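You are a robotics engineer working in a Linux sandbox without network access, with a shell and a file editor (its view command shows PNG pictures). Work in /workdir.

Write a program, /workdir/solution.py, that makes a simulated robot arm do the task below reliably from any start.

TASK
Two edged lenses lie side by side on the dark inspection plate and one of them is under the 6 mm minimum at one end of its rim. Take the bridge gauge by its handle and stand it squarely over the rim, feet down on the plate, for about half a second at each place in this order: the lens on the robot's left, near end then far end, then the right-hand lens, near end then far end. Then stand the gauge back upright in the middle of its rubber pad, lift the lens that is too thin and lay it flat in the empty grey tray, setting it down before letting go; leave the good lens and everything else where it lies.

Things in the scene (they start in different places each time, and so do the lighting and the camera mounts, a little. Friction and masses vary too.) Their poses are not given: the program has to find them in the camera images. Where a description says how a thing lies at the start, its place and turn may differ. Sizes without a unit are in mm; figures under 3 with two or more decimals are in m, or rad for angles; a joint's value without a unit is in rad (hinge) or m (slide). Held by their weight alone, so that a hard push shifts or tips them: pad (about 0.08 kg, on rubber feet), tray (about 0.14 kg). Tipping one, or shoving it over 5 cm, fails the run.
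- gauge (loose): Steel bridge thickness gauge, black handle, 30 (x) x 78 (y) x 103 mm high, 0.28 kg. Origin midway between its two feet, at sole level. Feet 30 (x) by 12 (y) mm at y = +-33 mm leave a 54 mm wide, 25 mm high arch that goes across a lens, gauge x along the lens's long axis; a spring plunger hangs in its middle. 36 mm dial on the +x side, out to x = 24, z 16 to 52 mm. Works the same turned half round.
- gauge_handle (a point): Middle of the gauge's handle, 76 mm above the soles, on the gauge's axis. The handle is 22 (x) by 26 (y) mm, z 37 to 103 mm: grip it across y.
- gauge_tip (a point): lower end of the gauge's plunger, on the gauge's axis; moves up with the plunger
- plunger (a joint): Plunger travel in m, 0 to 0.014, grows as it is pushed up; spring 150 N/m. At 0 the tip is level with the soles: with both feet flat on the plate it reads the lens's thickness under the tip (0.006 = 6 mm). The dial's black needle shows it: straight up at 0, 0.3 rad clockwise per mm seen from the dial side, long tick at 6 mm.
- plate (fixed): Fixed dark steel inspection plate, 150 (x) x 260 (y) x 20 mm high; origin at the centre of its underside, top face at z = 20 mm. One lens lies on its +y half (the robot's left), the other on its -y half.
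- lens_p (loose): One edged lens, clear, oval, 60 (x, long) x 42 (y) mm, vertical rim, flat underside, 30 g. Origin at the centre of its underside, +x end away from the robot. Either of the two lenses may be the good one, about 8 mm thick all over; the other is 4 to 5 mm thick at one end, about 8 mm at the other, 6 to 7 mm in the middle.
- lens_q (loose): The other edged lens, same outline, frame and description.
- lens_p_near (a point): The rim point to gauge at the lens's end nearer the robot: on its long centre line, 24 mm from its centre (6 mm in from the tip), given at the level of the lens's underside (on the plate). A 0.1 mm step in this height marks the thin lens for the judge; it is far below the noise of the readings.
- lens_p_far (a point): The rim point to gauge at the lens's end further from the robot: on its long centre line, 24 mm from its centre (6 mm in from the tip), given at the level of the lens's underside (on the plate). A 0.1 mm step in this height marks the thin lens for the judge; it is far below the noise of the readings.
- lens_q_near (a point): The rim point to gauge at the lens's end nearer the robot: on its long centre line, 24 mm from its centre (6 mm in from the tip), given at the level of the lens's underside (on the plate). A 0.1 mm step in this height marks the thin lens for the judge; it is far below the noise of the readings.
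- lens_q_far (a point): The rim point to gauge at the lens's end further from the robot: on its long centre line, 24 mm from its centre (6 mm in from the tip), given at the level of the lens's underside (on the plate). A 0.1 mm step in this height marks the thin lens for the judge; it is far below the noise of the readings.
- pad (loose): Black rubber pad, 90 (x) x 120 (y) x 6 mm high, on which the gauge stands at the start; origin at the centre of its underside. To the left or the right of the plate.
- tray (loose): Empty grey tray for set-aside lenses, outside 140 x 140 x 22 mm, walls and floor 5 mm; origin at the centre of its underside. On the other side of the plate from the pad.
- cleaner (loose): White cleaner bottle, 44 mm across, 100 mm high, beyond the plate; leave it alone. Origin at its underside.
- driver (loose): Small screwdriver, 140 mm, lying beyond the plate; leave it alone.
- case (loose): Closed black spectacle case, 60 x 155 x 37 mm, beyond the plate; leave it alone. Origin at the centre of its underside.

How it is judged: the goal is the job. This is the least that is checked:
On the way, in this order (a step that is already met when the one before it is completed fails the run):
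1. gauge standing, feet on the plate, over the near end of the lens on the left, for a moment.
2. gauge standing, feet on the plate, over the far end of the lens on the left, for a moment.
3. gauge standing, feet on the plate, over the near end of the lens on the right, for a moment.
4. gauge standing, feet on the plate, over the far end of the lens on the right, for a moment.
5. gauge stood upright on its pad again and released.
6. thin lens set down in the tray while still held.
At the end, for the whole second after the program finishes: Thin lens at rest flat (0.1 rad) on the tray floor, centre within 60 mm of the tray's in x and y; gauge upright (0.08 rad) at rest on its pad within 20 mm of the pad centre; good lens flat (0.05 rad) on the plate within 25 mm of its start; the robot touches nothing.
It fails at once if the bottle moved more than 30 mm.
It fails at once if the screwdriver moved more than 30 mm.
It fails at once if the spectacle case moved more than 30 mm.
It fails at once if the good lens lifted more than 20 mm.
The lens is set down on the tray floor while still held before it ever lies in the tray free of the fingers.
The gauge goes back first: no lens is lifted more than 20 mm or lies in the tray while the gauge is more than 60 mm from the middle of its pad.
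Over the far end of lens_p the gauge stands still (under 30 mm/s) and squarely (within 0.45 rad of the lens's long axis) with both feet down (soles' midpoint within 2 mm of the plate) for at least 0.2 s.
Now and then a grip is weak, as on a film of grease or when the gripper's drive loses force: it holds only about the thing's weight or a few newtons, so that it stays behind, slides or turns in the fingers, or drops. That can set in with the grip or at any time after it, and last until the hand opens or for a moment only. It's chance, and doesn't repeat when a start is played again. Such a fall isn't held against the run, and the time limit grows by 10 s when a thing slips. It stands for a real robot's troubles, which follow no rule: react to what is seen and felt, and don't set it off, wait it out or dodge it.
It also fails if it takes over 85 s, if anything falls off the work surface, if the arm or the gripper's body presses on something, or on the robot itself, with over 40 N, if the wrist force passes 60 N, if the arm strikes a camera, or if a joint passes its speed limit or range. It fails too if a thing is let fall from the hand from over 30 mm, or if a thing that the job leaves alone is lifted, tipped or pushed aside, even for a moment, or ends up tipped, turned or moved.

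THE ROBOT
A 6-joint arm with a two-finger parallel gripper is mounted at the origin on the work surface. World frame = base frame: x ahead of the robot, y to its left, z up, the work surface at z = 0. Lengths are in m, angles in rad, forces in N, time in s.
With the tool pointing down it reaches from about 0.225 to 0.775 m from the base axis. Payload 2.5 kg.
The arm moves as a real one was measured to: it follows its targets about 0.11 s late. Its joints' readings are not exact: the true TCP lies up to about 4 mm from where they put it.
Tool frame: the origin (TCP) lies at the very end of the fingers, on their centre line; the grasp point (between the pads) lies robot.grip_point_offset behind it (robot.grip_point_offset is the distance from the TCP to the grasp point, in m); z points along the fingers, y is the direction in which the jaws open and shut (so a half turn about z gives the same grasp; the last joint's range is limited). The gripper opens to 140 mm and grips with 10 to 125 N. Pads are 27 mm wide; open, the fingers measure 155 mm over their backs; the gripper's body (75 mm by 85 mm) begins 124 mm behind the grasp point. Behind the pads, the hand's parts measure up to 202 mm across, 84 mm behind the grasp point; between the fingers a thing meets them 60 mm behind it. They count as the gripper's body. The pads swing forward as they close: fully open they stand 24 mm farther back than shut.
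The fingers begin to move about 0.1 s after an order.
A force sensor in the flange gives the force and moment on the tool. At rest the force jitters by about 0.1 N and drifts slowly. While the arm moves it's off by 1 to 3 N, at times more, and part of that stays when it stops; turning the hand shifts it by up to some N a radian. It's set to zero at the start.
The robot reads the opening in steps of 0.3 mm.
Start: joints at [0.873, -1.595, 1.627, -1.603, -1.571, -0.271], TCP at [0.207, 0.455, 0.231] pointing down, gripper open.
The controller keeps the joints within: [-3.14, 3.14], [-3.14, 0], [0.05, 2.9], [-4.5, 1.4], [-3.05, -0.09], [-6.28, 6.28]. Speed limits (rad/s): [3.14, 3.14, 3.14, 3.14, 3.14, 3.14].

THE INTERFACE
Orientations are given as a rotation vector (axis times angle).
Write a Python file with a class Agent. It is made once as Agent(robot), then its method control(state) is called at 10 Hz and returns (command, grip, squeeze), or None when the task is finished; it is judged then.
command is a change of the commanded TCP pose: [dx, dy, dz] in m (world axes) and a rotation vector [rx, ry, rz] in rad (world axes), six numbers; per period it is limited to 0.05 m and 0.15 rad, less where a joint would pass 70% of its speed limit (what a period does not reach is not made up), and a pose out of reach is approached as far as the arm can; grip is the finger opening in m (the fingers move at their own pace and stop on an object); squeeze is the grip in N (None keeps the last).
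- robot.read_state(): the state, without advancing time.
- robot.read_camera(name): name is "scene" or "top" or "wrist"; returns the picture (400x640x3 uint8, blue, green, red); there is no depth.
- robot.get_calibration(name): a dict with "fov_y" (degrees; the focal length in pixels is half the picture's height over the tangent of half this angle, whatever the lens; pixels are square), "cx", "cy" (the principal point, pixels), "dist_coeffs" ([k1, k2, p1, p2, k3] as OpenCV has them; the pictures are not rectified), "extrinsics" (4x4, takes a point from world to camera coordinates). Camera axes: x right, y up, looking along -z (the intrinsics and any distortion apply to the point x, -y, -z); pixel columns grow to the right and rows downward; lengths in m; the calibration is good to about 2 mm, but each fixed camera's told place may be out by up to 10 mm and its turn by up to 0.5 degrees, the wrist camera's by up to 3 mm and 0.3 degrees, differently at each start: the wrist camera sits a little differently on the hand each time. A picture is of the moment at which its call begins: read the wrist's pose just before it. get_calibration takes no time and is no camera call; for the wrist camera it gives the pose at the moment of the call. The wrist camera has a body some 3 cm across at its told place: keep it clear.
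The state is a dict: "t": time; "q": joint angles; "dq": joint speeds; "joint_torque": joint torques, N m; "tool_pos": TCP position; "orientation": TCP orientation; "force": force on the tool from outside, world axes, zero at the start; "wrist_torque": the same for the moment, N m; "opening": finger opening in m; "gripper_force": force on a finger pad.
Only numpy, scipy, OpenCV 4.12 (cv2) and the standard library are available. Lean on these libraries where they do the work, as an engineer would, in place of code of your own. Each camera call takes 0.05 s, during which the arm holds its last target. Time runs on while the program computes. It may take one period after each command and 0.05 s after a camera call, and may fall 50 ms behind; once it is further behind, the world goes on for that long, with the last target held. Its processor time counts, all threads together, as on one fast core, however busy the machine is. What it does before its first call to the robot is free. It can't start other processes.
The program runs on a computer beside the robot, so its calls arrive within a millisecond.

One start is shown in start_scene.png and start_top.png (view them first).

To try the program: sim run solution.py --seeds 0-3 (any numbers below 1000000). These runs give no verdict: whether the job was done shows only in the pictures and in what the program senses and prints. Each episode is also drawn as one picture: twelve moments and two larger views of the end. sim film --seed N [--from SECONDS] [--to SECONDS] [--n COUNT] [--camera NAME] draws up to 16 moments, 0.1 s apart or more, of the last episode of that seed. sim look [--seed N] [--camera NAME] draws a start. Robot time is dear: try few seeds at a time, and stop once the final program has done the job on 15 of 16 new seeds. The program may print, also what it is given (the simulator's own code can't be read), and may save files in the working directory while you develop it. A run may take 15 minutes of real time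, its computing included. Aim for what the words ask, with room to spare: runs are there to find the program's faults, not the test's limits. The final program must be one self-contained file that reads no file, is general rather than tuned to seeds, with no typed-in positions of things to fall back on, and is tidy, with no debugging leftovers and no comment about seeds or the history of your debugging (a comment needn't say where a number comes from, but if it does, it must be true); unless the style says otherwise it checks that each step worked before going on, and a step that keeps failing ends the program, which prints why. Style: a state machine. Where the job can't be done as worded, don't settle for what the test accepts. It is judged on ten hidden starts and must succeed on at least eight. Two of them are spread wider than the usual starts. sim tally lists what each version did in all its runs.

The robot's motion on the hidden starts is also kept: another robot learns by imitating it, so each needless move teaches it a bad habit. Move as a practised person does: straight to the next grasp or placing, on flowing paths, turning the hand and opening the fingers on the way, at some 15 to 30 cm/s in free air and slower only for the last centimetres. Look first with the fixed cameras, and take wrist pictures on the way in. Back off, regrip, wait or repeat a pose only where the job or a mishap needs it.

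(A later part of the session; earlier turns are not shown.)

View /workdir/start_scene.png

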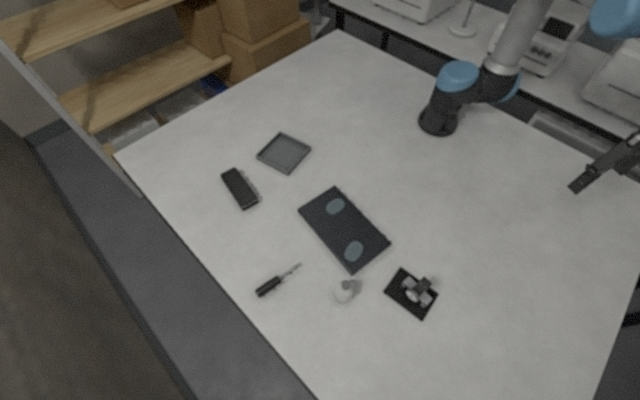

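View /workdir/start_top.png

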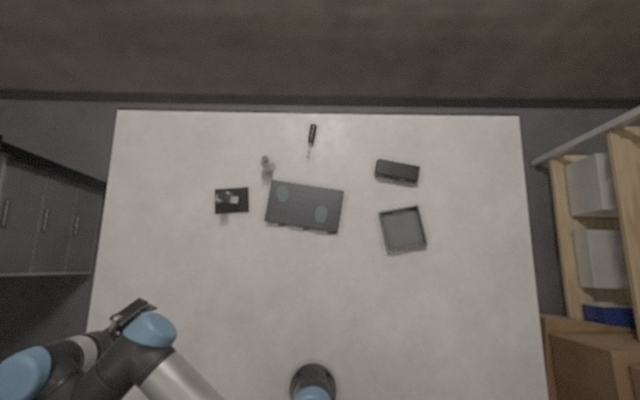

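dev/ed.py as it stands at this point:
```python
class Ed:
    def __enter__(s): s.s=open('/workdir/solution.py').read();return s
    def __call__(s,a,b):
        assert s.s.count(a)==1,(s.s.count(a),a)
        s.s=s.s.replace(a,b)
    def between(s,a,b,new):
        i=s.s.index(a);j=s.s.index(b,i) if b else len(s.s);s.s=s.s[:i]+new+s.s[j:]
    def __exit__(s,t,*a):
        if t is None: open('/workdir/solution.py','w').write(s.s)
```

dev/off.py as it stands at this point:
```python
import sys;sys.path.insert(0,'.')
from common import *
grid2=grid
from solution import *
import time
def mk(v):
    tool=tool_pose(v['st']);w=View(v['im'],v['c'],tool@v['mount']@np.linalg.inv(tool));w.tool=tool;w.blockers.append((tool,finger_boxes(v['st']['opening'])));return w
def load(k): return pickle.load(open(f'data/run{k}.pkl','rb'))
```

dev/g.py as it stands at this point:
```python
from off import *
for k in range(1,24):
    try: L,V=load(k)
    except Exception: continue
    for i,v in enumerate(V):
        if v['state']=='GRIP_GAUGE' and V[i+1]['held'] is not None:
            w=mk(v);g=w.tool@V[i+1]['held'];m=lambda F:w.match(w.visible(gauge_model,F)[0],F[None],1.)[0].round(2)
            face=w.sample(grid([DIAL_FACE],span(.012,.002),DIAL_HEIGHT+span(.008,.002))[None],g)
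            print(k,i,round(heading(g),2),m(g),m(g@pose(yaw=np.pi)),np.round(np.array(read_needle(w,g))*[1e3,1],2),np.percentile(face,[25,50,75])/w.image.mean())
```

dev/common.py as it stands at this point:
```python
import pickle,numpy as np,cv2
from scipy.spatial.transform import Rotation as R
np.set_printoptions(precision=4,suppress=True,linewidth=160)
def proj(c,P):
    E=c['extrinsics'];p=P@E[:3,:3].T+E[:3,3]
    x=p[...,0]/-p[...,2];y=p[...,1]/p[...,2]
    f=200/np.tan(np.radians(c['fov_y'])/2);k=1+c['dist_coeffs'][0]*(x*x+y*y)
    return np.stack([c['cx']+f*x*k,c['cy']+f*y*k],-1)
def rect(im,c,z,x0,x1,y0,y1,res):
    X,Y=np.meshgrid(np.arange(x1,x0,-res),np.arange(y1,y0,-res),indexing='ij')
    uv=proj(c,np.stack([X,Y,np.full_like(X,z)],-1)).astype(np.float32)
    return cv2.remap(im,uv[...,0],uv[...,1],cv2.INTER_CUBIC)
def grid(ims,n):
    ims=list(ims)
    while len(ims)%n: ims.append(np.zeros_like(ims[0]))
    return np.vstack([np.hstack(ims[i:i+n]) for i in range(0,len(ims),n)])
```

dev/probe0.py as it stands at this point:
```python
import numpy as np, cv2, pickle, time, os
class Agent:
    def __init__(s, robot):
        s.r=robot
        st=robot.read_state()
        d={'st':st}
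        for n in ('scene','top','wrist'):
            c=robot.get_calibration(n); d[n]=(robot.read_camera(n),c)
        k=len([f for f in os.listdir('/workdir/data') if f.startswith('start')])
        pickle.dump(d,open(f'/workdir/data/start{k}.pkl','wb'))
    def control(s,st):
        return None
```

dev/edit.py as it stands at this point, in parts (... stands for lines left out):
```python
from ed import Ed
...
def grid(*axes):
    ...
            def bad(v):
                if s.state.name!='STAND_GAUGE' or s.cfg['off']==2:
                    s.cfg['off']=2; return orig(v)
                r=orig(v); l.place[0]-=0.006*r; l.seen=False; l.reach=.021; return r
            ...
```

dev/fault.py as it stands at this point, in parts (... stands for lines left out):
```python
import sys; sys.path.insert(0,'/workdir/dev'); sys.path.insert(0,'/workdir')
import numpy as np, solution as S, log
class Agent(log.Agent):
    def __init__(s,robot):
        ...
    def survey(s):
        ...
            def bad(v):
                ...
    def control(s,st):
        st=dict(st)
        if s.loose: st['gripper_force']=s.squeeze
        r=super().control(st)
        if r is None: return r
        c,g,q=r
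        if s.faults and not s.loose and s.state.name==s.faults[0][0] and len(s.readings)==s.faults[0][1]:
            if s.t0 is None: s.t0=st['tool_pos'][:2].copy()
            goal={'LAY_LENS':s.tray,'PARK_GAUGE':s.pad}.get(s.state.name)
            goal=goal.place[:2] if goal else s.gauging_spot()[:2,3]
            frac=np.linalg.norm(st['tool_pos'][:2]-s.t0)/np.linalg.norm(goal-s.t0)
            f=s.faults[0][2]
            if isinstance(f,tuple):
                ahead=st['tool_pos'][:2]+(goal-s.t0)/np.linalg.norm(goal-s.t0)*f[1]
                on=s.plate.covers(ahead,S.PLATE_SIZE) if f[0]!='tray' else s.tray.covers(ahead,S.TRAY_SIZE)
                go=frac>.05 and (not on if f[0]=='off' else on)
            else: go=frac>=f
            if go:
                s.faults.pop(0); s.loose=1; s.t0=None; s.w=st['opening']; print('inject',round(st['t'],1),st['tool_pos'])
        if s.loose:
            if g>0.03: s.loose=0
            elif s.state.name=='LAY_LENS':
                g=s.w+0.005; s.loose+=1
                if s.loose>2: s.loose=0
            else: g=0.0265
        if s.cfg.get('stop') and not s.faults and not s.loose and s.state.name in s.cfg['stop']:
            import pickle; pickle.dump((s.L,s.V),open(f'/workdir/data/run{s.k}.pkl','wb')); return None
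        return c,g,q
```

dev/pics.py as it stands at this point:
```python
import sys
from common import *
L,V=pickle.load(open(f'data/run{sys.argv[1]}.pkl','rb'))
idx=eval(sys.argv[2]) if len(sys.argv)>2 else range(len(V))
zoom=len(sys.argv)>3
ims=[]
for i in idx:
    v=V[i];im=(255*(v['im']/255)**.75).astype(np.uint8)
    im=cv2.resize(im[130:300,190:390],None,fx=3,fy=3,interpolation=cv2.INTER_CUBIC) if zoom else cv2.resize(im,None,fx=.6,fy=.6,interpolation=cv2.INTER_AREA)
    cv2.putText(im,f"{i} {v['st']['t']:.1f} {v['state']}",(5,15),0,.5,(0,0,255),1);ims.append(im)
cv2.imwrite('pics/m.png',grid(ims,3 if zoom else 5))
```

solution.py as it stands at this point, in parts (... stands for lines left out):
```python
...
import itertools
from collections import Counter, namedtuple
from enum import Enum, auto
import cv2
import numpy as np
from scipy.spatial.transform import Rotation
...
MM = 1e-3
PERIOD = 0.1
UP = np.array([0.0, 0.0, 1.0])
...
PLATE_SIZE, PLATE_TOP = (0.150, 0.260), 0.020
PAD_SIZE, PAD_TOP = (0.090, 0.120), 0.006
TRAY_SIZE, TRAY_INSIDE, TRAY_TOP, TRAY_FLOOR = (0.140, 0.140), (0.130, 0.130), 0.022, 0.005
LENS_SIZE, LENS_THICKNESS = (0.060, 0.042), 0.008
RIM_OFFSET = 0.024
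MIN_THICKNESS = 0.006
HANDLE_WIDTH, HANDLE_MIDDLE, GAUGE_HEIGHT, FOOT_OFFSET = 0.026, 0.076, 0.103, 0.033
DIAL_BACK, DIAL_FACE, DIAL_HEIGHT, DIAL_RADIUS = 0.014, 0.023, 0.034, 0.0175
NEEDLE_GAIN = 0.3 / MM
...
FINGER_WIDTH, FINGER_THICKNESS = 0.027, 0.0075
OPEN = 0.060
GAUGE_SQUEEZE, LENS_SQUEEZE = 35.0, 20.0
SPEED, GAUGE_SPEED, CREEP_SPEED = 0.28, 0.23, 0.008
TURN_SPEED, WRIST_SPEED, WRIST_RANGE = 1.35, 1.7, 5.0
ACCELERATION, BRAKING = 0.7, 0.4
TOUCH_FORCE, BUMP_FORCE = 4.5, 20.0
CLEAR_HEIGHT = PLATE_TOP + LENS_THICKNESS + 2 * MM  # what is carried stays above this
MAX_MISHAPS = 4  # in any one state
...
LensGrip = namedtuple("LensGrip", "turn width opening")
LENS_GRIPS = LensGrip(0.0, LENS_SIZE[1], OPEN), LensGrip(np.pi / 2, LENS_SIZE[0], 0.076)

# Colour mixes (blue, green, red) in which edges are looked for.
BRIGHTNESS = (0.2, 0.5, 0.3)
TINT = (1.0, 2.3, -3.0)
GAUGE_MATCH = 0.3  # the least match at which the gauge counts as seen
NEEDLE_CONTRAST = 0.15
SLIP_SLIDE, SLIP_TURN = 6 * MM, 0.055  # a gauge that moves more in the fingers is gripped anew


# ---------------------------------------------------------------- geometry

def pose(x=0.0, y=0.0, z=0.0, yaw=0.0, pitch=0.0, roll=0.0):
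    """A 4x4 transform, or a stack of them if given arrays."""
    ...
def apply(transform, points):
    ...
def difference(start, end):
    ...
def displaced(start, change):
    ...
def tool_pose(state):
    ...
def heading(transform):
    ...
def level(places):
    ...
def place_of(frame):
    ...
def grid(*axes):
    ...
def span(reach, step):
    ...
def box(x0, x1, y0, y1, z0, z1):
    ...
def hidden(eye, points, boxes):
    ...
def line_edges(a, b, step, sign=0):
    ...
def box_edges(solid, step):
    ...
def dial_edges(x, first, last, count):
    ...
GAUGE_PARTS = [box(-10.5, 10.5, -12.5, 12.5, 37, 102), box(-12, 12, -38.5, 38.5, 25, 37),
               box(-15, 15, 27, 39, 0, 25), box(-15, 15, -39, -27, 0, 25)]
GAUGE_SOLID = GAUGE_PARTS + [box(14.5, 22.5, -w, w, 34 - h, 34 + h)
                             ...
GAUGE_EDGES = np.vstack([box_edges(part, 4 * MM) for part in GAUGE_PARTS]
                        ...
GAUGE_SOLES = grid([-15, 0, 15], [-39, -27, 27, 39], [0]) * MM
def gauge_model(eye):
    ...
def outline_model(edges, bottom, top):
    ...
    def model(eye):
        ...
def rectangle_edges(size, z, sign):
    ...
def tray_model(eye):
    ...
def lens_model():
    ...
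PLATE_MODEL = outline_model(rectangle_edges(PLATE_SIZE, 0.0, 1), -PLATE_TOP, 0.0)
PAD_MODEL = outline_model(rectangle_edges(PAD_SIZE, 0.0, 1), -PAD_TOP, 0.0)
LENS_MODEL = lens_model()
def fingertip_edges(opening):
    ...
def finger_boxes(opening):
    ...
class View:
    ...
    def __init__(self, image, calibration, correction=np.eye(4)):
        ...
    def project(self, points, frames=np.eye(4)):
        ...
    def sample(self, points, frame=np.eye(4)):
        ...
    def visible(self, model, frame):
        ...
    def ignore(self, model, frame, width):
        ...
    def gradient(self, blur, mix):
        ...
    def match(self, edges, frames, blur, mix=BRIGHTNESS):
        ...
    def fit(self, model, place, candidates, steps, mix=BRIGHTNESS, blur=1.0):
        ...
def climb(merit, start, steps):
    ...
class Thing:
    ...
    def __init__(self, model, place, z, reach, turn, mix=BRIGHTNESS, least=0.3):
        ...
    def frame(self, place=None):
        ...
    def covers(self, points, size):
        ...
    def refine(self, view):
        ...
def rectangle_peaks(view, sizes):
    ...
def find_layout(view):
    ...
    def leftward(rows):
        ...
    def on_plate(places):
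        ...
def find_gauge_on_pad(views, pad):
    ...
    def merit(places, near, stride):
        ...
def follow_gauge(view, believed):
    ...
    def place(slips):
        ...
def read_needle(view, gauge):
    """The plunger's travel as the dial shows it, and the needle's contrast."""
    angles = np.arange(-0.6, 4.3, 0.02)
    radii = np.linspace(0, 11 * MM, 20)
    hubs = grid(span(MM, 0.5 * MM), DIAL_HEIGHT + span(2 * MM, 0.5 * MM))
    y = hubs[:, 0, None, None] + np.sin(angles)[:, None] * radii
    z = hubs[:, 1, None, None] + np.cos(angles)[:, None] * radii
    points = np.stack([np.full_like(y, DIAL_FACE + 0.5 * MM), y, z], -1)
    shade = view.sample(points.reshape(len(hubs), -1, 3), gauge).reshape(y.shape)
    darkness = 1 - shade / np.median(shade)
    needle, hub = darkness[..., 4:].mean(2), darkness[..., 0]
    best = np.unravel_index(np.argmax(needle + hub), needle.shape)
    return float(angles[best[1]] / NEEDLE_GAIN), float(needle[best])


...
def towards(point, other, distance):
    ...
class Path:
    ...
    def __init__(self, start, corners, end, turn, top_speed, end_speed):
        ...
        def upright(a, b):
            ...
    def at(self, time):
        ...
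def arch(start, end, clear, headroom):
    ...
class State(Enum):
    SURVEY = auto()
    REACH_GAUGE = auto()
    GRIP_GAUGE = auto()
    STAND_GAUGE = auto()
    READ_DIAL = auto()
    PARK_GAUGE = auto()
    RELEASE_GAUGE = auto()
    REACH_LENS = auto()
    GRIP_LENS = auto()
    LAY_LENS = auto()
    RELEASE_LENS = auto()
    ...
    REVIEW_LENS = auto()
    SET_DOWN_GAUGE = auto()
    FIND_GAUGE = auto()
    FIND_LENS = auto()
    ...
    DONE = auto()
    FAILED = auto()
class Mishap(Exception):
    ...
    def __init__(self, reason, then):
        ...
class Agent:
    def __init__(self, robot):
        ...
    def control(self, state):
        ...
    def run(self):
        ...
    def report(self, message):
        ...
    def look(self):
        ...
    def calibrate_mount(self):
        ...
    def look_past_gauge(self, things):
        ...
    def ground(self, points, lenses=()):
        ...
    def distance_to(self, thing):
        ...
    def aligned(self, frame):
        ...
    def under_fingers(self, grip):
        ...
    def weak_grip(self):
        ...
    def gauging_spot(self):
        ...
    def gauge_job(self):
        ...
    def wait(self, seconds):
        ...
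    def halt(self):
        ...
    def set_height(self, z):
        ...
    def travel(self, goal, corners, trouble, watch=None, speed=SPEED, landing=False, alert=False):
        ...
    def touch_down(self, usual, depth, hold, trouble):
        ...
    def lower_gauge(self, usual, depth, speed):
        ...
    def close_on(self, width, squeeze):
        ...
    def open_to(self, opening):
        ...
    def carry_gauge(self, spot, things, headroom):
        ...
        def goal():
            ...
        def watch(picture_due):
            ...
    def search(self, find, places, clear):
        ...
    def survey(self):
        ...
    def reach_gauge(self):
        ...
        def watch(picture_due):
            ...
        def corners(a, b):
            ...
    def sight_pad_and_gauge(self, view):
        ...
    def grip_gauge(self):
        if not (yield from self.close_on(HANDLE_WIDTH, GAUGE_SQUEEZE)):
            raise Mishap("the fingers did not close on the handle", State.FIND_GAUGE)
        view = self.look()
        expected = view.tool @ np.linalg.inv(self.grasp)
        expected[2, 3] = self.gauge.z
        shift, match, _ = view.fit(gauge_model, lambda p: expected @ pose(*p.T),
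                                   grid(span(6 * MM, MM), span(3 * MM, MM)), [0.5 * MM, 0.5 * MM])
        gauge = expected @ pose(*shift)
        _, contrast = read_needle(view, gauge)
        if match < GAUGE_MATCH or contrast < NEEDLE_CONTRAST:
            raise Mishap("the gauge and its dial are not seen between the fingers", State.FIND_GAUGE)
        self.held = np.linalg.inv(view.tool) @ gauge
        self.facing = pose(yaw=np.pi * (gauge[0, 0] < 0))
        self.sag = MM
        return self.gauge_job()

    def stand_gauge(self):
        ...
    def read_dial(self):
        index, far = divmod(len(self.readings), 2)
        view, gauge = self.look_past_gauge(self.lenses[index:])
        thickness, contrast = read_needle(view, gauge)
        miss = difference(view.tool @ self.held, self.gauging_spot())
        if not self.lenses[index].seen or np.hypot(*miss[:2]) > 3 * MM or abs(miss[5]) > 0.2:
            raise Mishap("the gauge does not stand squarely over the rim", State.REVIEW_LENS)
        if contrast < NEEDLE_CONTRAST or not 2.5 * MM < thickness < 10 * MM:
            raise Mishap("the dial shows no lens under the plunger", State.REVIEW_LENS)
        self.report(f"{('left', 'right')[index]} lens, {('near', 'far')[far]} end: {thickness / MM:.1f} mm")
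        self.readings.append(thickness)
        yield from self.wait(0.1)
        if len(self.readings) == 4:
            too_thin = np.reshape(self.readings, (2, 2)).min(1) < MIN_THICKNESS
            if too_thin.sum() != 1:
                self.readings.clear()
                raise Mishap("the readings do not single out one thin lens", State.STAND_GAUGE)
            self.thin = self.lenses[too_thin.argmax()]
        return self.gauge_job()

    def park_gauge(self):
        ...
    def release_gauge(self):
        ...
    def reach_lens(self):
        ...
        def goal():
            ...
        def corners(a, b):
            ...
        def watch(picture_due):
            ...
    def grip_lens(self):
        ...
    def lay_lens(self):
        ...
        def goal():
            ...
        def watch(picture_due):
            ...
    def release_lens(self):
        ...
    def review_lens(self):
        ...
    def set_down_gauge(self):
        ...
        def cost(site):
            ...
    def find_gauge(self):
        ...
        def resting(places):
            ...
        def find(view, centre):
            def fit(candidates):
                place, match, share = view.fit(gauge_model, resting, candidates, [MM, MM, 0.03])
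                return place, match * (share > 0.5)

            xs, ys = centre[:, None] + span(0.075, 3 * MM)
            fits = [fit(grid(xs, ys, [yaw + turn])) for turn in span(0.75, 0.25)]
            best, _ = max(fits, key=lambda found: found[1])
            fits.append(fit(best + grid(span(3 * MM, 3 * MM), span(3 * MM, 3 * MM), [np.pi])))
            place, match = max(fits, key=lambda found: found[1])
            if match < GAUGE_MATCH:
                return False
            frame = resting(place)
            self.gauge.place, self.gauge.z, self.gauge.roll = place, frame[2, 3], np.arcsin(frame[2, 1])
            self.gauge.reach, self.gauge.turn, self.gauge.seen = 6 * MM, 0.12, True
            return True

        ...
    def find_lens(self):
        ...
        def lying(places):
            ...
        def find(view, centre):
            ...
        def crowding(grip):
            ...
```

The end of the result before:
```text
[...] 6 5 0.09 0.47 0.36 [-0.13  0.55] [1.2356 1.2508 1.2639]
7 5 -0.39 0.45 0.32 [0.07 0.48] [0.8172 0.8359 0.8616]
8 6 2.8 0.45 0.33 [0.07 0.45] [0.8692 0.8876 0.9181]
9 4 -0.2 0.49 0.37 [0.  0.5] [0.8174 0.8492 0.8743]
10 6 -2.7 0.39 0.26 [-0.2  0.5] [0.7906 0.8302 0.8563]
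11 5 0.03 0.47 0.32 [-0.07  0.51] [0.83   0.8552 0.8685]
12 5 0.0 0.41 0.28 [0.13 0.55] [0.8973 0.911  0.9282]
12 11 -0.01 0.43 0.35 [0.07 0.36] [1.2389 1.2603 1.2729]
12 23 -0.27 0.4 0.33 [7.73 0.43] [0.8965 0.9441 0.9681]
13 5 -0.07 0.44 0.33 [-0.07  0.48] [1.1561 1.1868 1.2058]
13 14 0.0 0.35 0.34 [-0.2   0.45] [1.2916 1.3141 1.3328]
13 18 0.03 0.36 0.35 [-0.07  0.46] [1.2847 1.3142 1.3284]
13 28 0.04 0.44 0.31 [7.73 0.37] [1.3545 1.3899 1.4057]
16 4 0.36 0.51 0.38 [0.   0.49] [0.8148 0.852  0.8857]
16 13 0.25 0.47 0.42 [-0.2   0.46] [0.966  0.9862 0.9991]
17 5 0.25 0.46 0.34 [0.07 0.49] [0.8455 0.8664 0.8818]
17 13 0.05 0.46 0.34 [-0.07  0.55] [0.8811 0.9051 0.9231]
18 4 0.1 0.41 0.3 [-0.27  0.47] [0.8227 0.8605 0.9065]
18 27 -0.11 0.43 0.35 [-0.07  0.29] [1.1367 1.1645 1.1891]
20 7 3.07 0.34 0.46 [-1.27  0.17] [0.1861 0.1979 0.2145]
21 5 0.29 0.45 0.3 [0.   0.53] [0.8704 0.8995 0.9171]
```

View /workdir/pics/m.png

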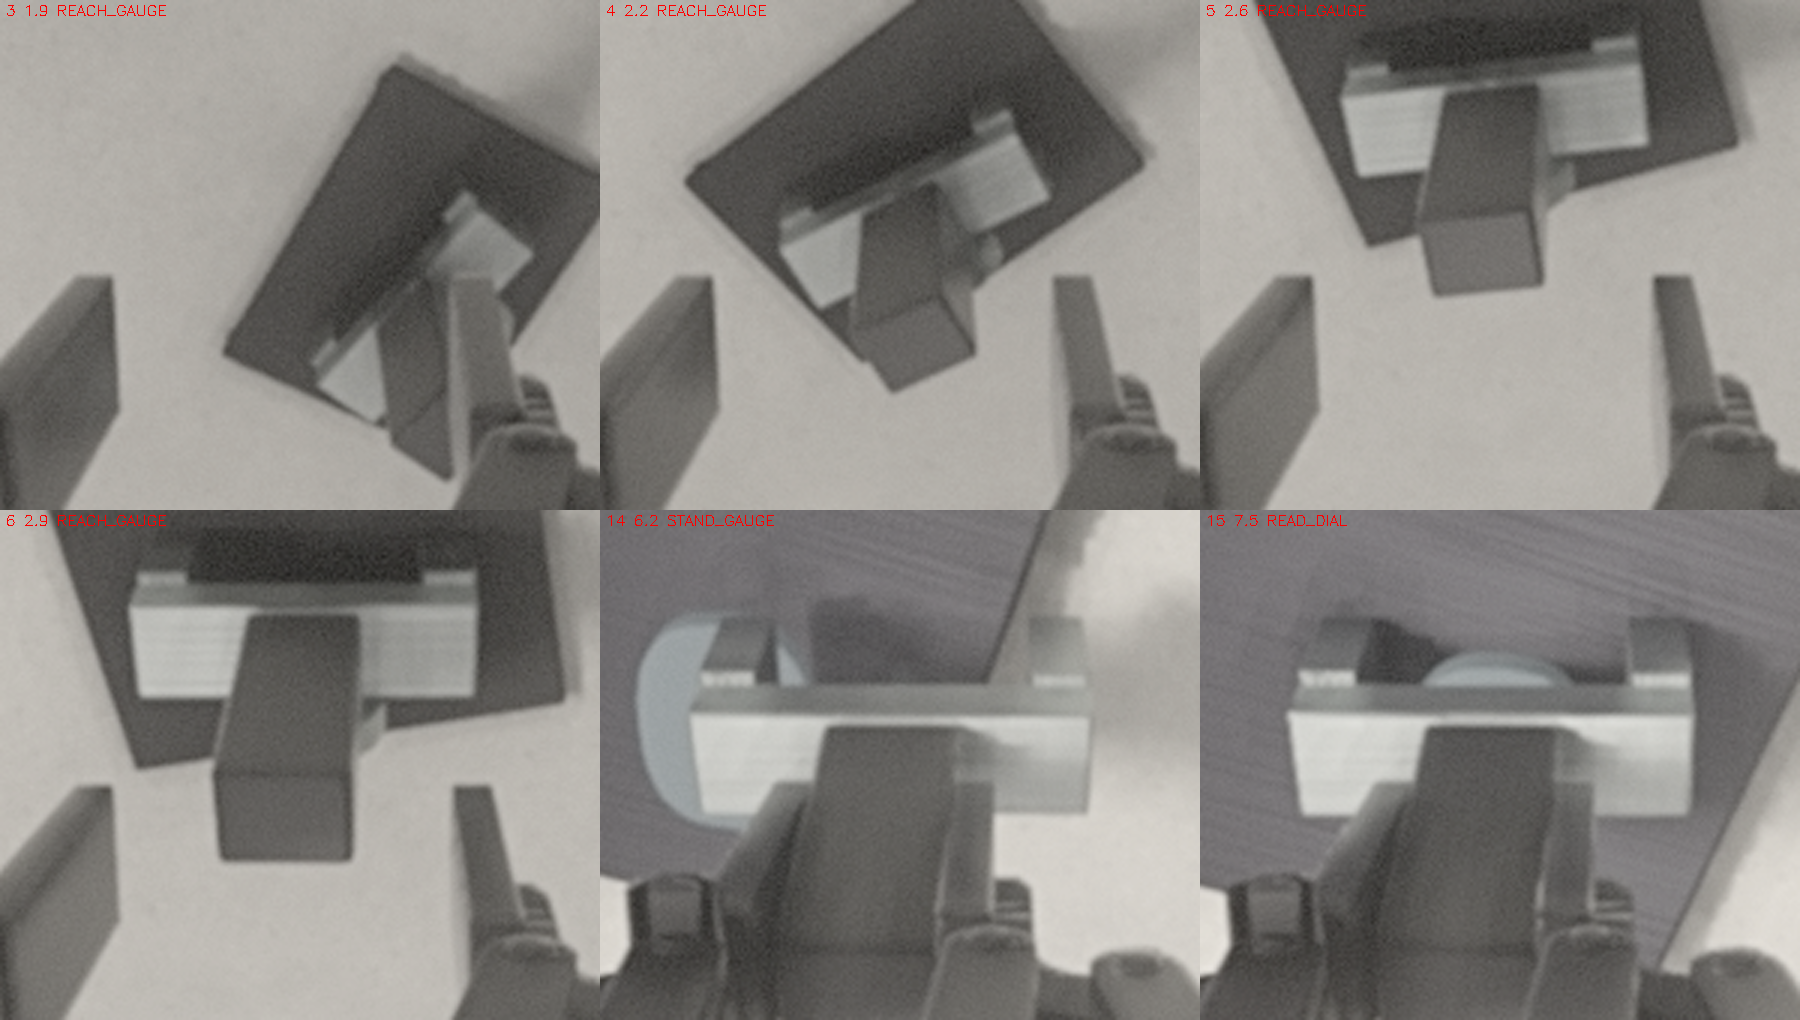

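```bash
cd /workdir; cat > dev/edit.py <<'E'
from ed import Ed
with Ed() as rep:
    rep('''    """The plunger's travel as the dial shows it, and the needle's contrast."""''','''    """The plunger's travel as the dial shows it; None unless a dark needle is seen on a
    bright, even face."""''')
    rep('''    darkness = 1 - shade / np.median(shade)
''','''    dim, face, bright = np.percentile(shade[len(hubs) // 2, :, 6:], [25, 50, 75])
    darkness = 1 - shade / face
''')
    rep('''    return float(angles[best[1]] / NEEDLE_GAIN), float(needle[best])
''','''    if face < 0.45 * view.image.mean() or bright - dim > 0.25 * face or needle[best] < 0.15:
        return None
    return angles[best[1]] / NEEDLE_GAIN
''')
    rep("NEEDLE_CONTRAST = 0.15\n","")
    rep('''        _, contrast = read_needle(view, gauge)
        if match < GAUGE_MATCH or contrast < NEEDLE_CONTRAST:''','''        if match < 0.75 * GAUGE_MATCH or read_needle(view, gauge) is None:''')
    rep("thickness, contrast = read_needle","thickness = read_needle")
    rep("if contrast < NEEDLE_CONTRAST or not","if thickness is None or not")
    rep('''            best, _ = max(fits, key=lambda found: found[1])
            fits.append(fit(best + grid(span(3 * MM, 3 * MM), span(3 * MM, 3 * MM), [np.pi])))
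            place, match = max(fits, key=lambda found: found[1])
''','''            place, match = max(fits, key=lambda found: found[1])
            if read_needle(view, resting(place)) is None:  # the dial may be on the other side
                turned = fit(place + grid(span(3 * MM, 3 * MM), span(3 * MM, 3 * MM), [np.pi]))
                if turned[1] > match + 0.04:
                    place, match = turned
''')
E
python3 dev/edit.py; cat > dev/g.py <<'E'
from off import *
import solution as S
orig=np.percentile;last=[]
def pc(a,q): r=orig(a,q);last[:]=r;return r
S.np.percentile=pc
for k in range(1,24):
    try: L,V=load(k)
    except Exception: continue
    out=[];fs=[]
    for i,v in enumerate(V):
        if v['state'] in('READ_DIAL','STAND_GAUGE','PARK_GAUGE'):
            w=mk(v);g,sl=follow_gauge(w,w.tool@v['held'])
            if g is None or sl: continue
            r=read_needle(w,g);fs.append([last[1]/w.image.mean(),(last[2]-last[0])/last[1],r is None,w.match(w.visible(gauge_model,g)[0],g[None],1.)[0]])
            if v['state']=='READ_DIAL': out.append(None if r is None else float(round(r*1e3,1)))
    if fs: print(k,out,np.min(fs,0),np.max(fs,0),np.sum(fs,0)[2],len(fs))
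E
python3 dev/g.py; echo "[dict(f=[],flip=1,stop=['READ_DIAL'])]" > dev/fault.txt; sim run dev/fault.py --seeds 16
```

```text
1 [7.1, 4.2, 7.5, 7.7] [0.7947 0.0307 0.     0.3838] [1.0997 0.106  0.     0.5388] 0.0 21
2 [7.5, 3.8, 7.5, 7.6] [0.7108 0.0359 0.     0.3897] [0.9923 0.1011 0.     0.559 ] 0.0 21
3 [] [0.0935 0.0289 0.     0.2601] [1.407  0.6757 1.     0.378 ] 3.0 4
4 [7.9, 7.9, 7.3, 3.7] [0.6854 0.0345 0.     0.3997] [0.8787 0.1317 0.     0.5233] 0.0 26
5 [7.7, 7.7, 7.3, 4.3] [0.8469 0.0308 0.     0.3315] [1.0329 0.102  0.     0.5568] 0.0 23
6 [7.3, 4.1, 7.5, 7.6] [1.2699 0.0147 0.     0.3908] [1.5237 0.0591 0.     0.5366] 0.0 25
7 [7.7, 7.8, 7.5, 4.1] [0.797  0.0272 0.     0.4288] [1.0399 0.1262 0.     0.5204] 0.0 24
8 [7.5, 4.1, 7.6, 7.6] [0.8648 0.0362 0.     0.3109] [1.021  0.1246 0.     0.4998] 0.0 19
9 [7.3, 3.8, 7.6, 7.5] [0.8338 0.0289 0.     0.4092] [1.0338 0.1179 0.     0.5688] 0.0 20
10 [7.7, 7.7, 7.4, 3.7] [0.8485 0.0212 0.     0.3577] [1.3235 0.0842 0.     0.5345] 0.0 24
11 [7.7, 7.9, 7.3, 3.9] [0.7388 0.0377 0.     0.3547] [0.9368 0.1151 0.     0.5303] 0.0 24
12 [7.4, 4.1, 7.9] [0.9231 0.0254 0.     0.3507] [1.237  0.1034 0.     0.484 ] 0.0 12
13 [7.8, 7.9] [1.189  0.0187 0.     0.3681] [1.4551 0.0409 0.     0.5214] 0.0 14
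16 [7.8] [0.8407 0.0253 0.     0.4258] [0.9961 0.0773 0.     0.5336] 0.0 9
17 [7.9] [0.8657 0.0303 0.     0.3958] [1.0391 0.0871 0.     0.5442] 0.0 7
18 [7.7, 7.7, 7.5, 3.9] [0.8778 0.0226 0.     0.3741] [1.1511 0.0758 0.     0.494 ] 0.0 22
20 [4.5] [0.2154 0.0321 0.     0.2598] [1.2916 0.2144 1.     0.3808] 3.0 8
21 [-0.2, 7.7, 7.9, 7.3, 4.0] [0.7889 0.0361 0.     0.3368] [0.9877 0.1248 0.     0.4698] 0.0 19
seed 16: ran (15.08 s, 0.73 s of it while the program computed)
  peaks (forces smoothed over 0.04 s; joint_speed as a share of its limit): {'wrist_N': 9.14, 'joint_speed': 0.49}
  printed:
    log 24
    {'f': [], 'flip': 1, 'stop': ['READ_DIAL']}
      3.9 s  GRIP_GAUGE: the gauge and its dial are not seen between the fingers
     13.7 s  READ_DIAL: left lens, near end: 7.4 mm
seed 16 drawn, picture: /workdir/pics/film_47_16.png
1 run
```

```bash
cd /workdir; python3 -m pyflakes solution.py 2>/dev/null; sim run solution.py --seeds 100-107
```

```text
seed 100: ran (24.37 s, 0.28 s of it while the program computed)
  peaks (forces smoothed over 0.04 s; joint_speed as a share of its limit): {'wrist_N': 17.56, 'joint_speed': 0.29}
  printed:
      7.5 s  READ_DIAL: left lens, near end: 7.7 mm
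      9.4 s  READ_DIAL: left lens, far end: 7.6 mm
     11.8 s  READ_DIAL: right lens, near end: 7.6 mm
     13.7 s  READ_DIAL: right lens, far end: 3.9 mm
     23.0 s  RELEASE_LENS: the thin lens lies in the tray
seed 101: ran (25.57 s, 0.27 s of it while the program computed)
  peaks (forces smoothed over 0.04 s; joint_speed as a share of its limit): {'wrist_N': 21.87, 'joint_speed': 0.24}
  printed:
      6.2 s  READ_DIAL: left lens, near end: 7.3 mm
      8.0 s  READ_DIAL: left lens, far end: 4.0 mm
     10.6 s  READ_DIAL: right lens, near end: 7.3 mm
     12.6 s  READ_DIAL: right lens, far end: 7.7 mm
     24.2 s  RELEASE_LENS: the thin lens lies in the tray
seed 102: ran (28.22 s, 0.27 s of it while the program computed)
  peaks (forces smoothed over 0.04 s; joint_speed as a share of its limit): {'wrist_N': 14.17, 'joint_speed': 0.29}
  printed:
      9.1 s  READ_DIAL: left lens, near end: 7.5 mm
     11.2 s  READ_DIAL: left lens, far end: 3.9 mm
     13.6 s  READ_DIAL: right lens, near end: 7.7 mm
     15.5 s  READ_DIAL: right lens, far end: 7.8 mm
     26.9 s  RELEASE_LENS: the thin lens lies in the tray
seed 103: ran (28.12 s, 0.27 s of it while the program computed)
  peaks (forces smoothed over 0.04 s; joint_speed as a share of its limit): {'wrist_N': 20.8, 'joint_speed': 0.29}
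  printed:
      9.3 s  READ_DIAL: left lens, near end: 7.9 mm
     11.4 s  READ_DIAL: left lens, far end: 8.1 mm
     13.7 s  READ_DIAL: right lens, near end: 7.5 mm
     15.6 s  READ_DIAL: right lens, far end: 4.1 mm
     26.8 s  RELEASE_LENS: the thin lens lies in the tray
seed 104: ran (22.6 s, 0.25 s of it while the program computed)
  peaks (forces smoothed over 0.04 s; joint_speed as a share of its limit): {'wrist_N': 24.54, 'joint_speed': 0.2}
  printed:
      5.8 s  READ_DIAL: left lens, near end: 7.7 mm
      7.6 s  READ_DIAL: left lens, far end: 7.7 mm
      9.6 s  READ_DIAL: right lens, near end: 7.3 mm
     11.2 s  READ_DIAL: right lens, far end: 3.9 mm
     21.2 s  RELEASE_LENS: the thin lens lies in the tray
seed 105: ran (25.37 s, 0.28 s of it while the program computed)
  peaks (forces smoothed over 0.04 s; joint_speed as a share of its limit): {'wrist_N': 16.8, 'joint_speed': 0.22}
  printed:
      7.8 s  READ_DIAL: left lens, near end: 7.5 mm
     10.0 s  READ_DIAL: left lens, far end: 3.9 mm
     12.3 s  READ_DIAL: right lens, near end: 7.6 mm
     14.4 s  READ_DIAL: right lens, far end: 7.5 mm
     24.0 s  RELEASE_LENS: the thin lens lies in the tray
seed 106: ran (27.67 s, 0.53 s of it while the program computed)
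  peaks (forces smoothed over 0.04 s; joint_speed as a share of its limit): {'wrist_N': 25.54, 'joint_speed': 0.57}
  printed:
      5.1 s  STAND_GAUGE: the gauge has slipped in the fingers
     10.4 s  READ_DIAL: left lens, near end: 7.6 mm
     12.2 s  READ_DIAL: left lens, far end: 7.5 mm
     14.6 s  READ_DIAL: right lens, near end: 6.9 mm
     16.5 s  READ_DIAL: right lens, far end: 3.9 mm
     26.3 s  RELEASE_LENS: the thin lens lies in the tray
seed 107: ran (24.52 s, 0.28 s of it while the program computed)
  peaks (forces smoothed over 0.04 s; joint_speed as a share of its limit): {'wrist_N': 13.99, 'joint_speed': 0.31}
  printed:
      6.2 s  READ_DIAL: left lens, near end: 7.4 mm
      8.1 s  READ_DIAL: left lens, far end: 3.9 mm
     10.3 s  READ_DIAL: right lens, near end: 7.5 mm
     12.2 s  READ_DIAL: right lens, far end: 7.7 mm
     23.2 s  RELEASE_LENS: the thin lens lies in the tray
seed 100 drawn, picture: /workdir/pics/film_55_100.png
seed 101 drawn, picture: /workdir/pics/film_55_101.png
seed 102 drawn, picture: /workdir/pics/film_55_102.png
seed 103 drawn, picture: /workdir/pics/film_55_103.png
seed 104 drawn, picture: /workdir/pics/film_55_104.png
seed 105 drawn, picture: /workdir/pics/film_55_105.png
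seed 106 drawn, picture: /workdir/pics/film_55_106.png
seed 107 drawn, picture: /workdir/pics/film_55_107.png
8 run
```

```bash
cd /workdir; cat > dev/ends.py <<'E'
import sys,glob
from common import *
ims=[]
for f in sorted(glob.glob(f'pics/film_{sys.argv[1]}_*.png')):
    im=cv2.imread(f);a=cv2.resize(im[675:,0:600],None,fx=.6,fy=.6,interpolation=cv2.INTER_AREA);b=cv2.resize(im[790:1010,690:1130],(540,270),interpolation=cv2.INTER_CUBIC)
    o=np.hstack([a,b]);cv2.putText(o,f[-7:-4],(370,20),0,.7,(0,0,255),2);ims.append(o)
cv2.imwrite('pics/m.png',grid(ims,2))
E
python3 dev/ends.py 55; sim film --seed 106 --from 4.4 --to 16.6 --n 16 --camera wrist
```

View /workdir/pics/m.png

```text
picture: /workdir/pics/part_1_106.png
```

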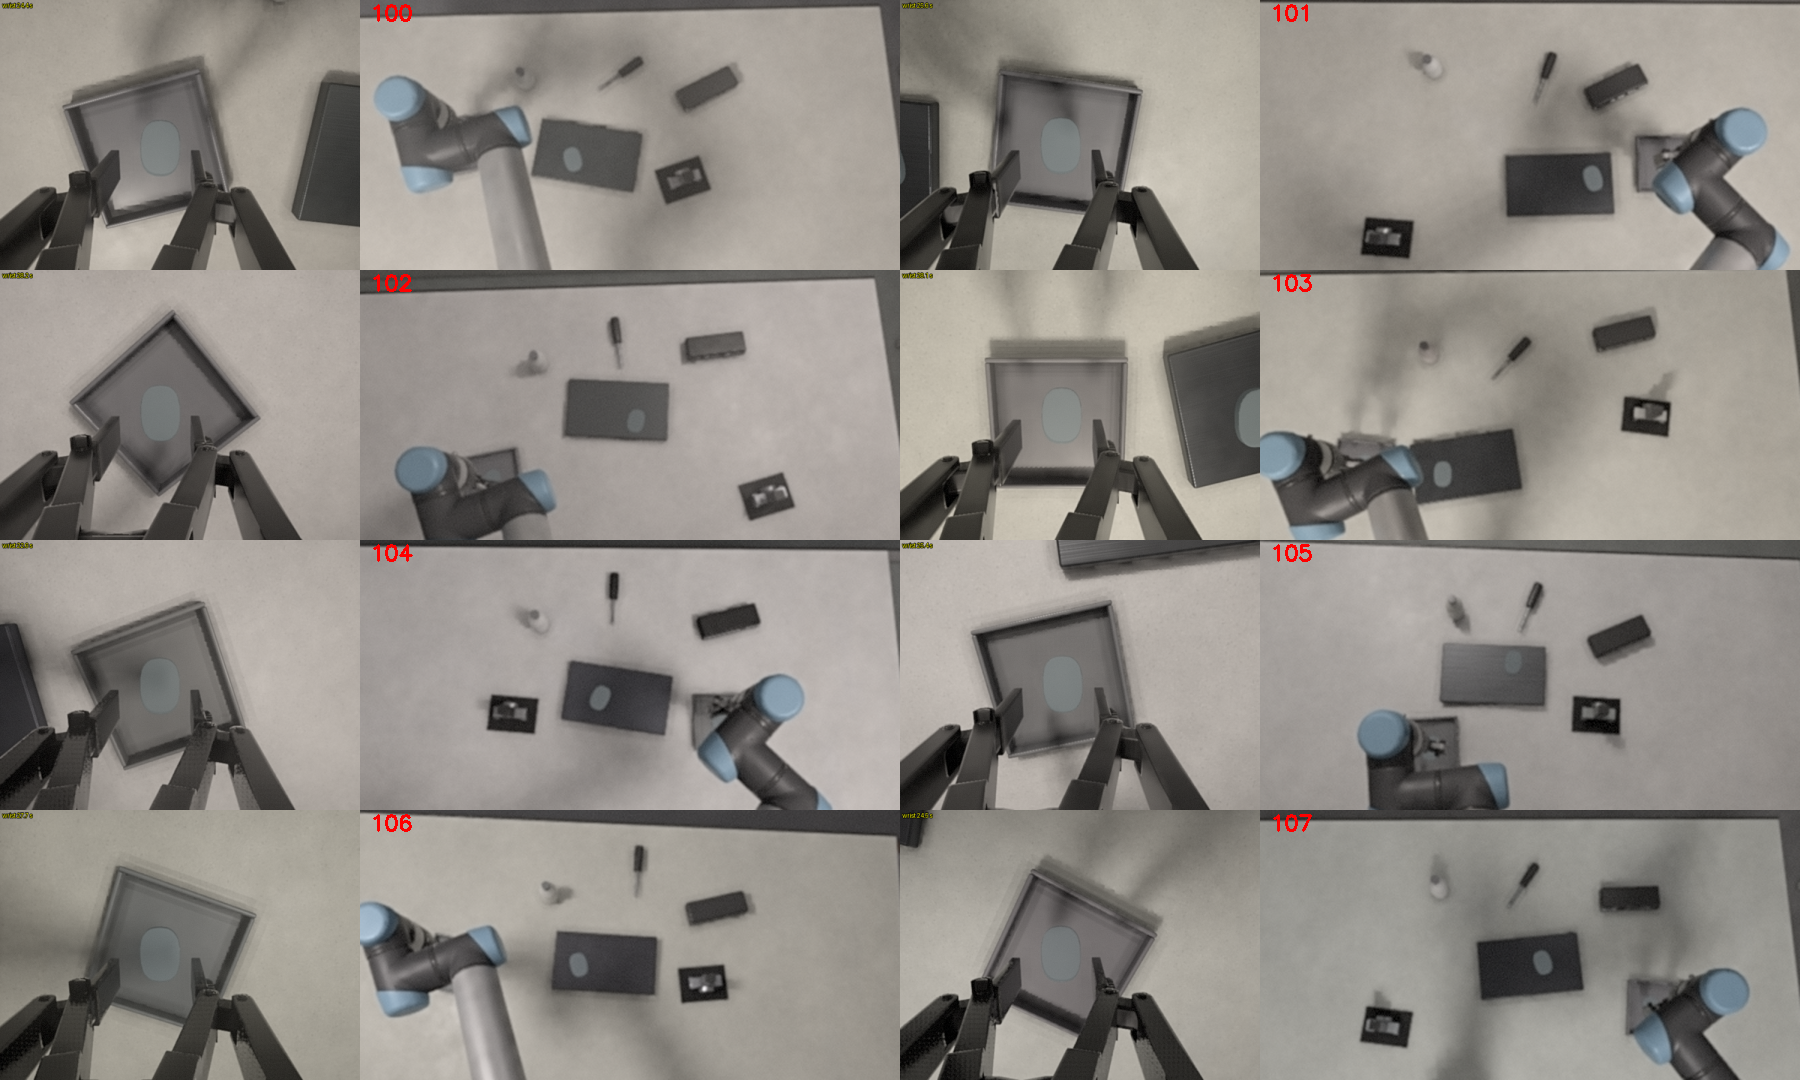

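View /workdir/pics/part_1_106.png

```bash
cd /workdir; sim run solution.py --seeds 108-115
```

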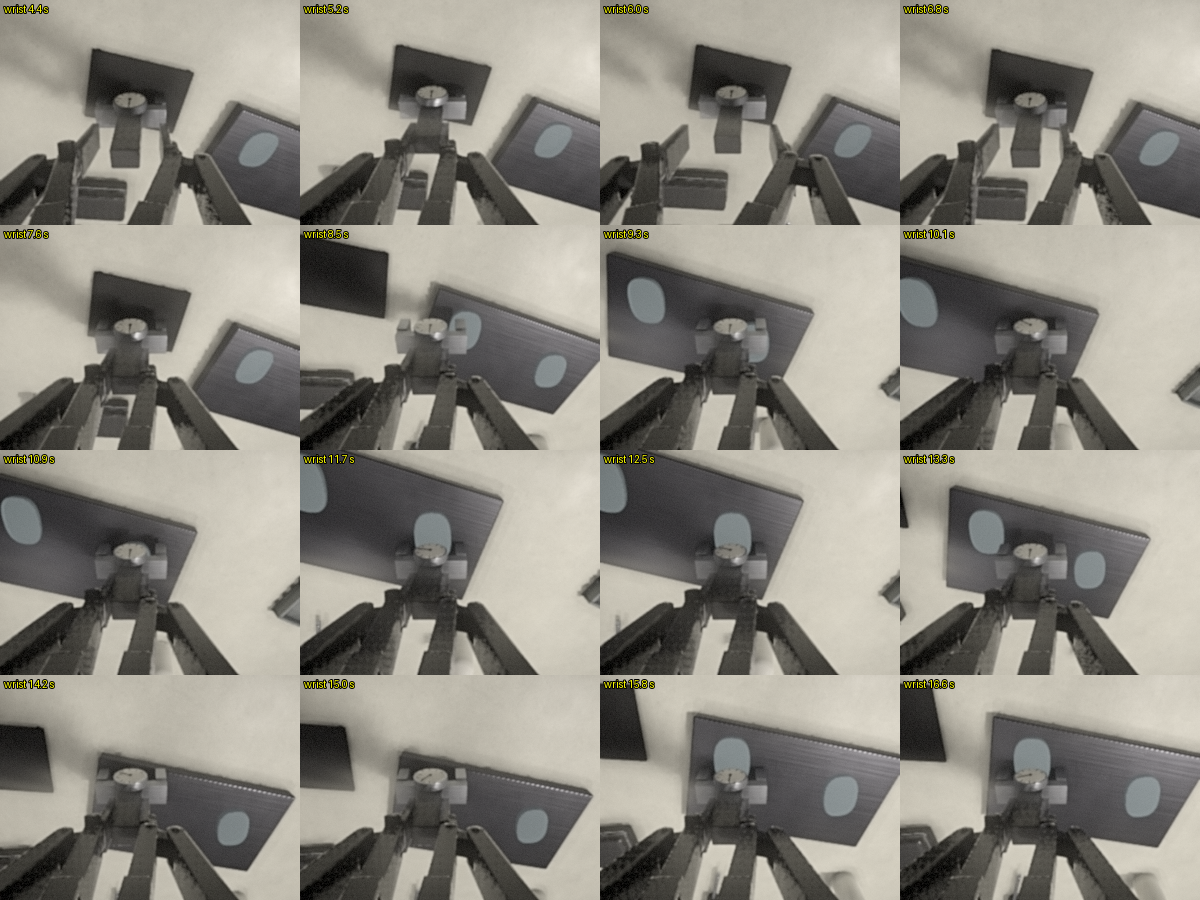

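```text
seed 108: ran (24.12 s, 0.32 s of it while the program computed)
  peaks (forces smoothed over 0.04 s; joint_speed as a share of its limit): {'wrist_N': 22.55, 'joint_speed': 0.29}
  printed:
      5.8 s  READ_DIAL: left lens, near end: 7.4 mm
      7.8 s  READ_DIAL: left lens, far end: 4.0 mm
      9.8 s  READ_DIAL: right lens, near end: 7.7 mm
     11.8 s  READ_DIAL: right lens, far end: 7.7 mm
     22.8 s  RELEASE_LENS: the thin lens lies in the tray
seed 109: ran (23.72 s, 0.32 s of it while the program computed)
  peaks (forces smoothed over 0.04 s; joint_speed as a share of its limit): {'wrist_N': 26.58, 'joint_speed': 0.22}
  printed:
      5.3 s  READ_DIAL: left lens, near end: 7.7 mm
      7.2 s  READ_DIAL: left lens, far end: 7.5 mm
      9.5 s  READ_DIAL: right lens, near end: 7.4 mm
     11.5 s  READ_DIAL: right lens, far end: 4.1 mm
     22.4 s  RELEASE_LENS: the thin lens lies in the tray
seed 110: ran (24.74 s, 0.29 s of it while the program computed)
  peaks (forces smoothed over 0.04 s; joint_speed as a share of its limit): {'wrist_N': 16.26, 'joint_speed': 0.35}
  printed:
      7.9 s  READ_DIAL: left lens, near end: 7.7 mm
      9.8 s  READ_DIAL: left lens, far end: 7.8 mm
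     11.8 s  READ_DIAL: right lens, near end: 7.5 mm
     13.5 s  READ_DIAL: right lens, far end: 4.0 mm
     23.4 s  RELEASE_LENS: the thin lens lies in the tray
seed 111: ran (24.72 s, 0.32 s of it while the program computed)
  peaks (forces smoothed over 0.04 s; joint_speed as a share of its limit): {'wrist_N': 16.31, 'joint_speed': 0.33}
  printed:
      6.3 s  READ_DIAL: left lens, near end: 7.9 mm
      8.3 s  READ_DIAL: left lens, far end: 7.7 mm
     10.7 s  READ_DIAL: right lens, near end: 7.3 mm
     12.6 s  READ_DIAL: right lens, far end: 3.7 mm
     23.4 s  RELEASE_LENS: the thin lens lies in the tray
seed 112: ran (29.47 s, 0.67 s of it while the program computed)
  peaks (forces smoothed over 0.04 s; joint_speed as a share of its limit): {'wrist_N': 14.31, 'joint_speed': 0.4}
  printed:
      3.5 s  STAND_GAUGE: the grip on the gauge has gone weak
      7.9 s  READ_DIAL: left lens, near end: 7.7 mm
      9.8 s  READ_DIAL: left lens, far end: 7.7 mm
     12.2 s  READ_DIAL: right lens, near end: 7.3 mm
     14.3 s  READ_DIAL: right lens, far end: 3.8 mm
     21.4 s  LAY_LENS: the lens has left the fingers
     28.1 s  RELEASE_LENS: the thin lens lies in the tray
seed 113: ran (32.74 s, 0.49 s of it while the program computed)
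  peaks (forces smoothed over 0.04 s; joint_speed as a share of its limit): {'wrist_N': 25.8, 'joint_speed': 0.57}
  printed:
      4.8 s  GRIP_GAUGE: the gauge and its dial are not seen between the fingers
     14.7 s  READ_DIAL: left lens, near end: 7.6 mm
     16.6 s  READ_DIAL: left lens, far end: 3.9 mm
     18.9 s  READ_DIAL: right lens, near end: 7.8 mm
     20.9 s  READ_DIAL: right lens, far end: 7.9 mm
     31.4 s  RELEASE_LENS: the thin lens lies in the tray
seed 114: ran (23.72 s, 0.27 s of it while the program computed)
  peaks (forces smoothed over 0.04 s; joint_speed as a share of its limit): {'wrist_N': 21.6, 'joint_speed': 0.21}
  printed:
      6.2 s  READ_DIAL: left lens, near end: 7.7 mm
      8.2 s  READ_DIAL: left lens, far end: 7.8 mm
     10.5 s  READ_DIAL: right lens, near end: 7.4 mm
     12.5 s  READ_DIAL: right lens, far end: 3.7 mm
     22.4 s  RELEASE_LENS: the thin lens lies in the tray
seed 115: ran (26.91 s, 0.26 s of it while the program computed)
  peaks (forces smoothed over 0.04 s; joint_speed as a share of its limit): {'wrist_N': 14.16, 'joint_speed': 0.5}
  printed:
      8.6 s  READ_DIAL: left lens, near end: 7.5 mm
     10.7 s  READ_DIAL: left lens, far end: 4.0 mm
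     13.2 s  READ_DIAL: right lens, near end: 7.7 mm
     15.2 s  READ_DIAL: right lens, far end: 7.7 mm
     25.6 s  RELEASE_LENS: the thin lens lies in the tray
seed 108 drawn, picture: /workdir/pics/film_63_108.png
seed 109 drawn, picture: /workdir/pics/film_63_109.png
seed 110 drawn, picture: /workdir/pics/film_63_110.png
seed 111 drawn, picture: /workdir/pics/film_63_111.png
seed 112 drawn, picture: /workdir/pics/film_63_112.png
seed 113 drawn, picture: /workdir/pics/film_63_113.png
seed 114 drawn, picture: /workdir/pics/film_63_114.png
seed 115 drawn, picture: /workdir/pics/film_63_115.png
8 run
```

```bash
cd /workdir; python3 dev/ends.py 63; sim film --seed 113 --from 3 --to 14 --n 12 --camera wrist; sim film --seed 112 --from 20.6 --to 27 --n 12 --camera wrist; sim run dev/probe0.py --seeds 113 | head -1; ls -t data | head -2
```

View /workdir/pics/m.png

```text
picture: /workdir/pics/part_2_113.png
picture: /workdir/pics/part_3_112.png
seed 113: ran (1.45 s)
start16.pkl
run24.pkl
```

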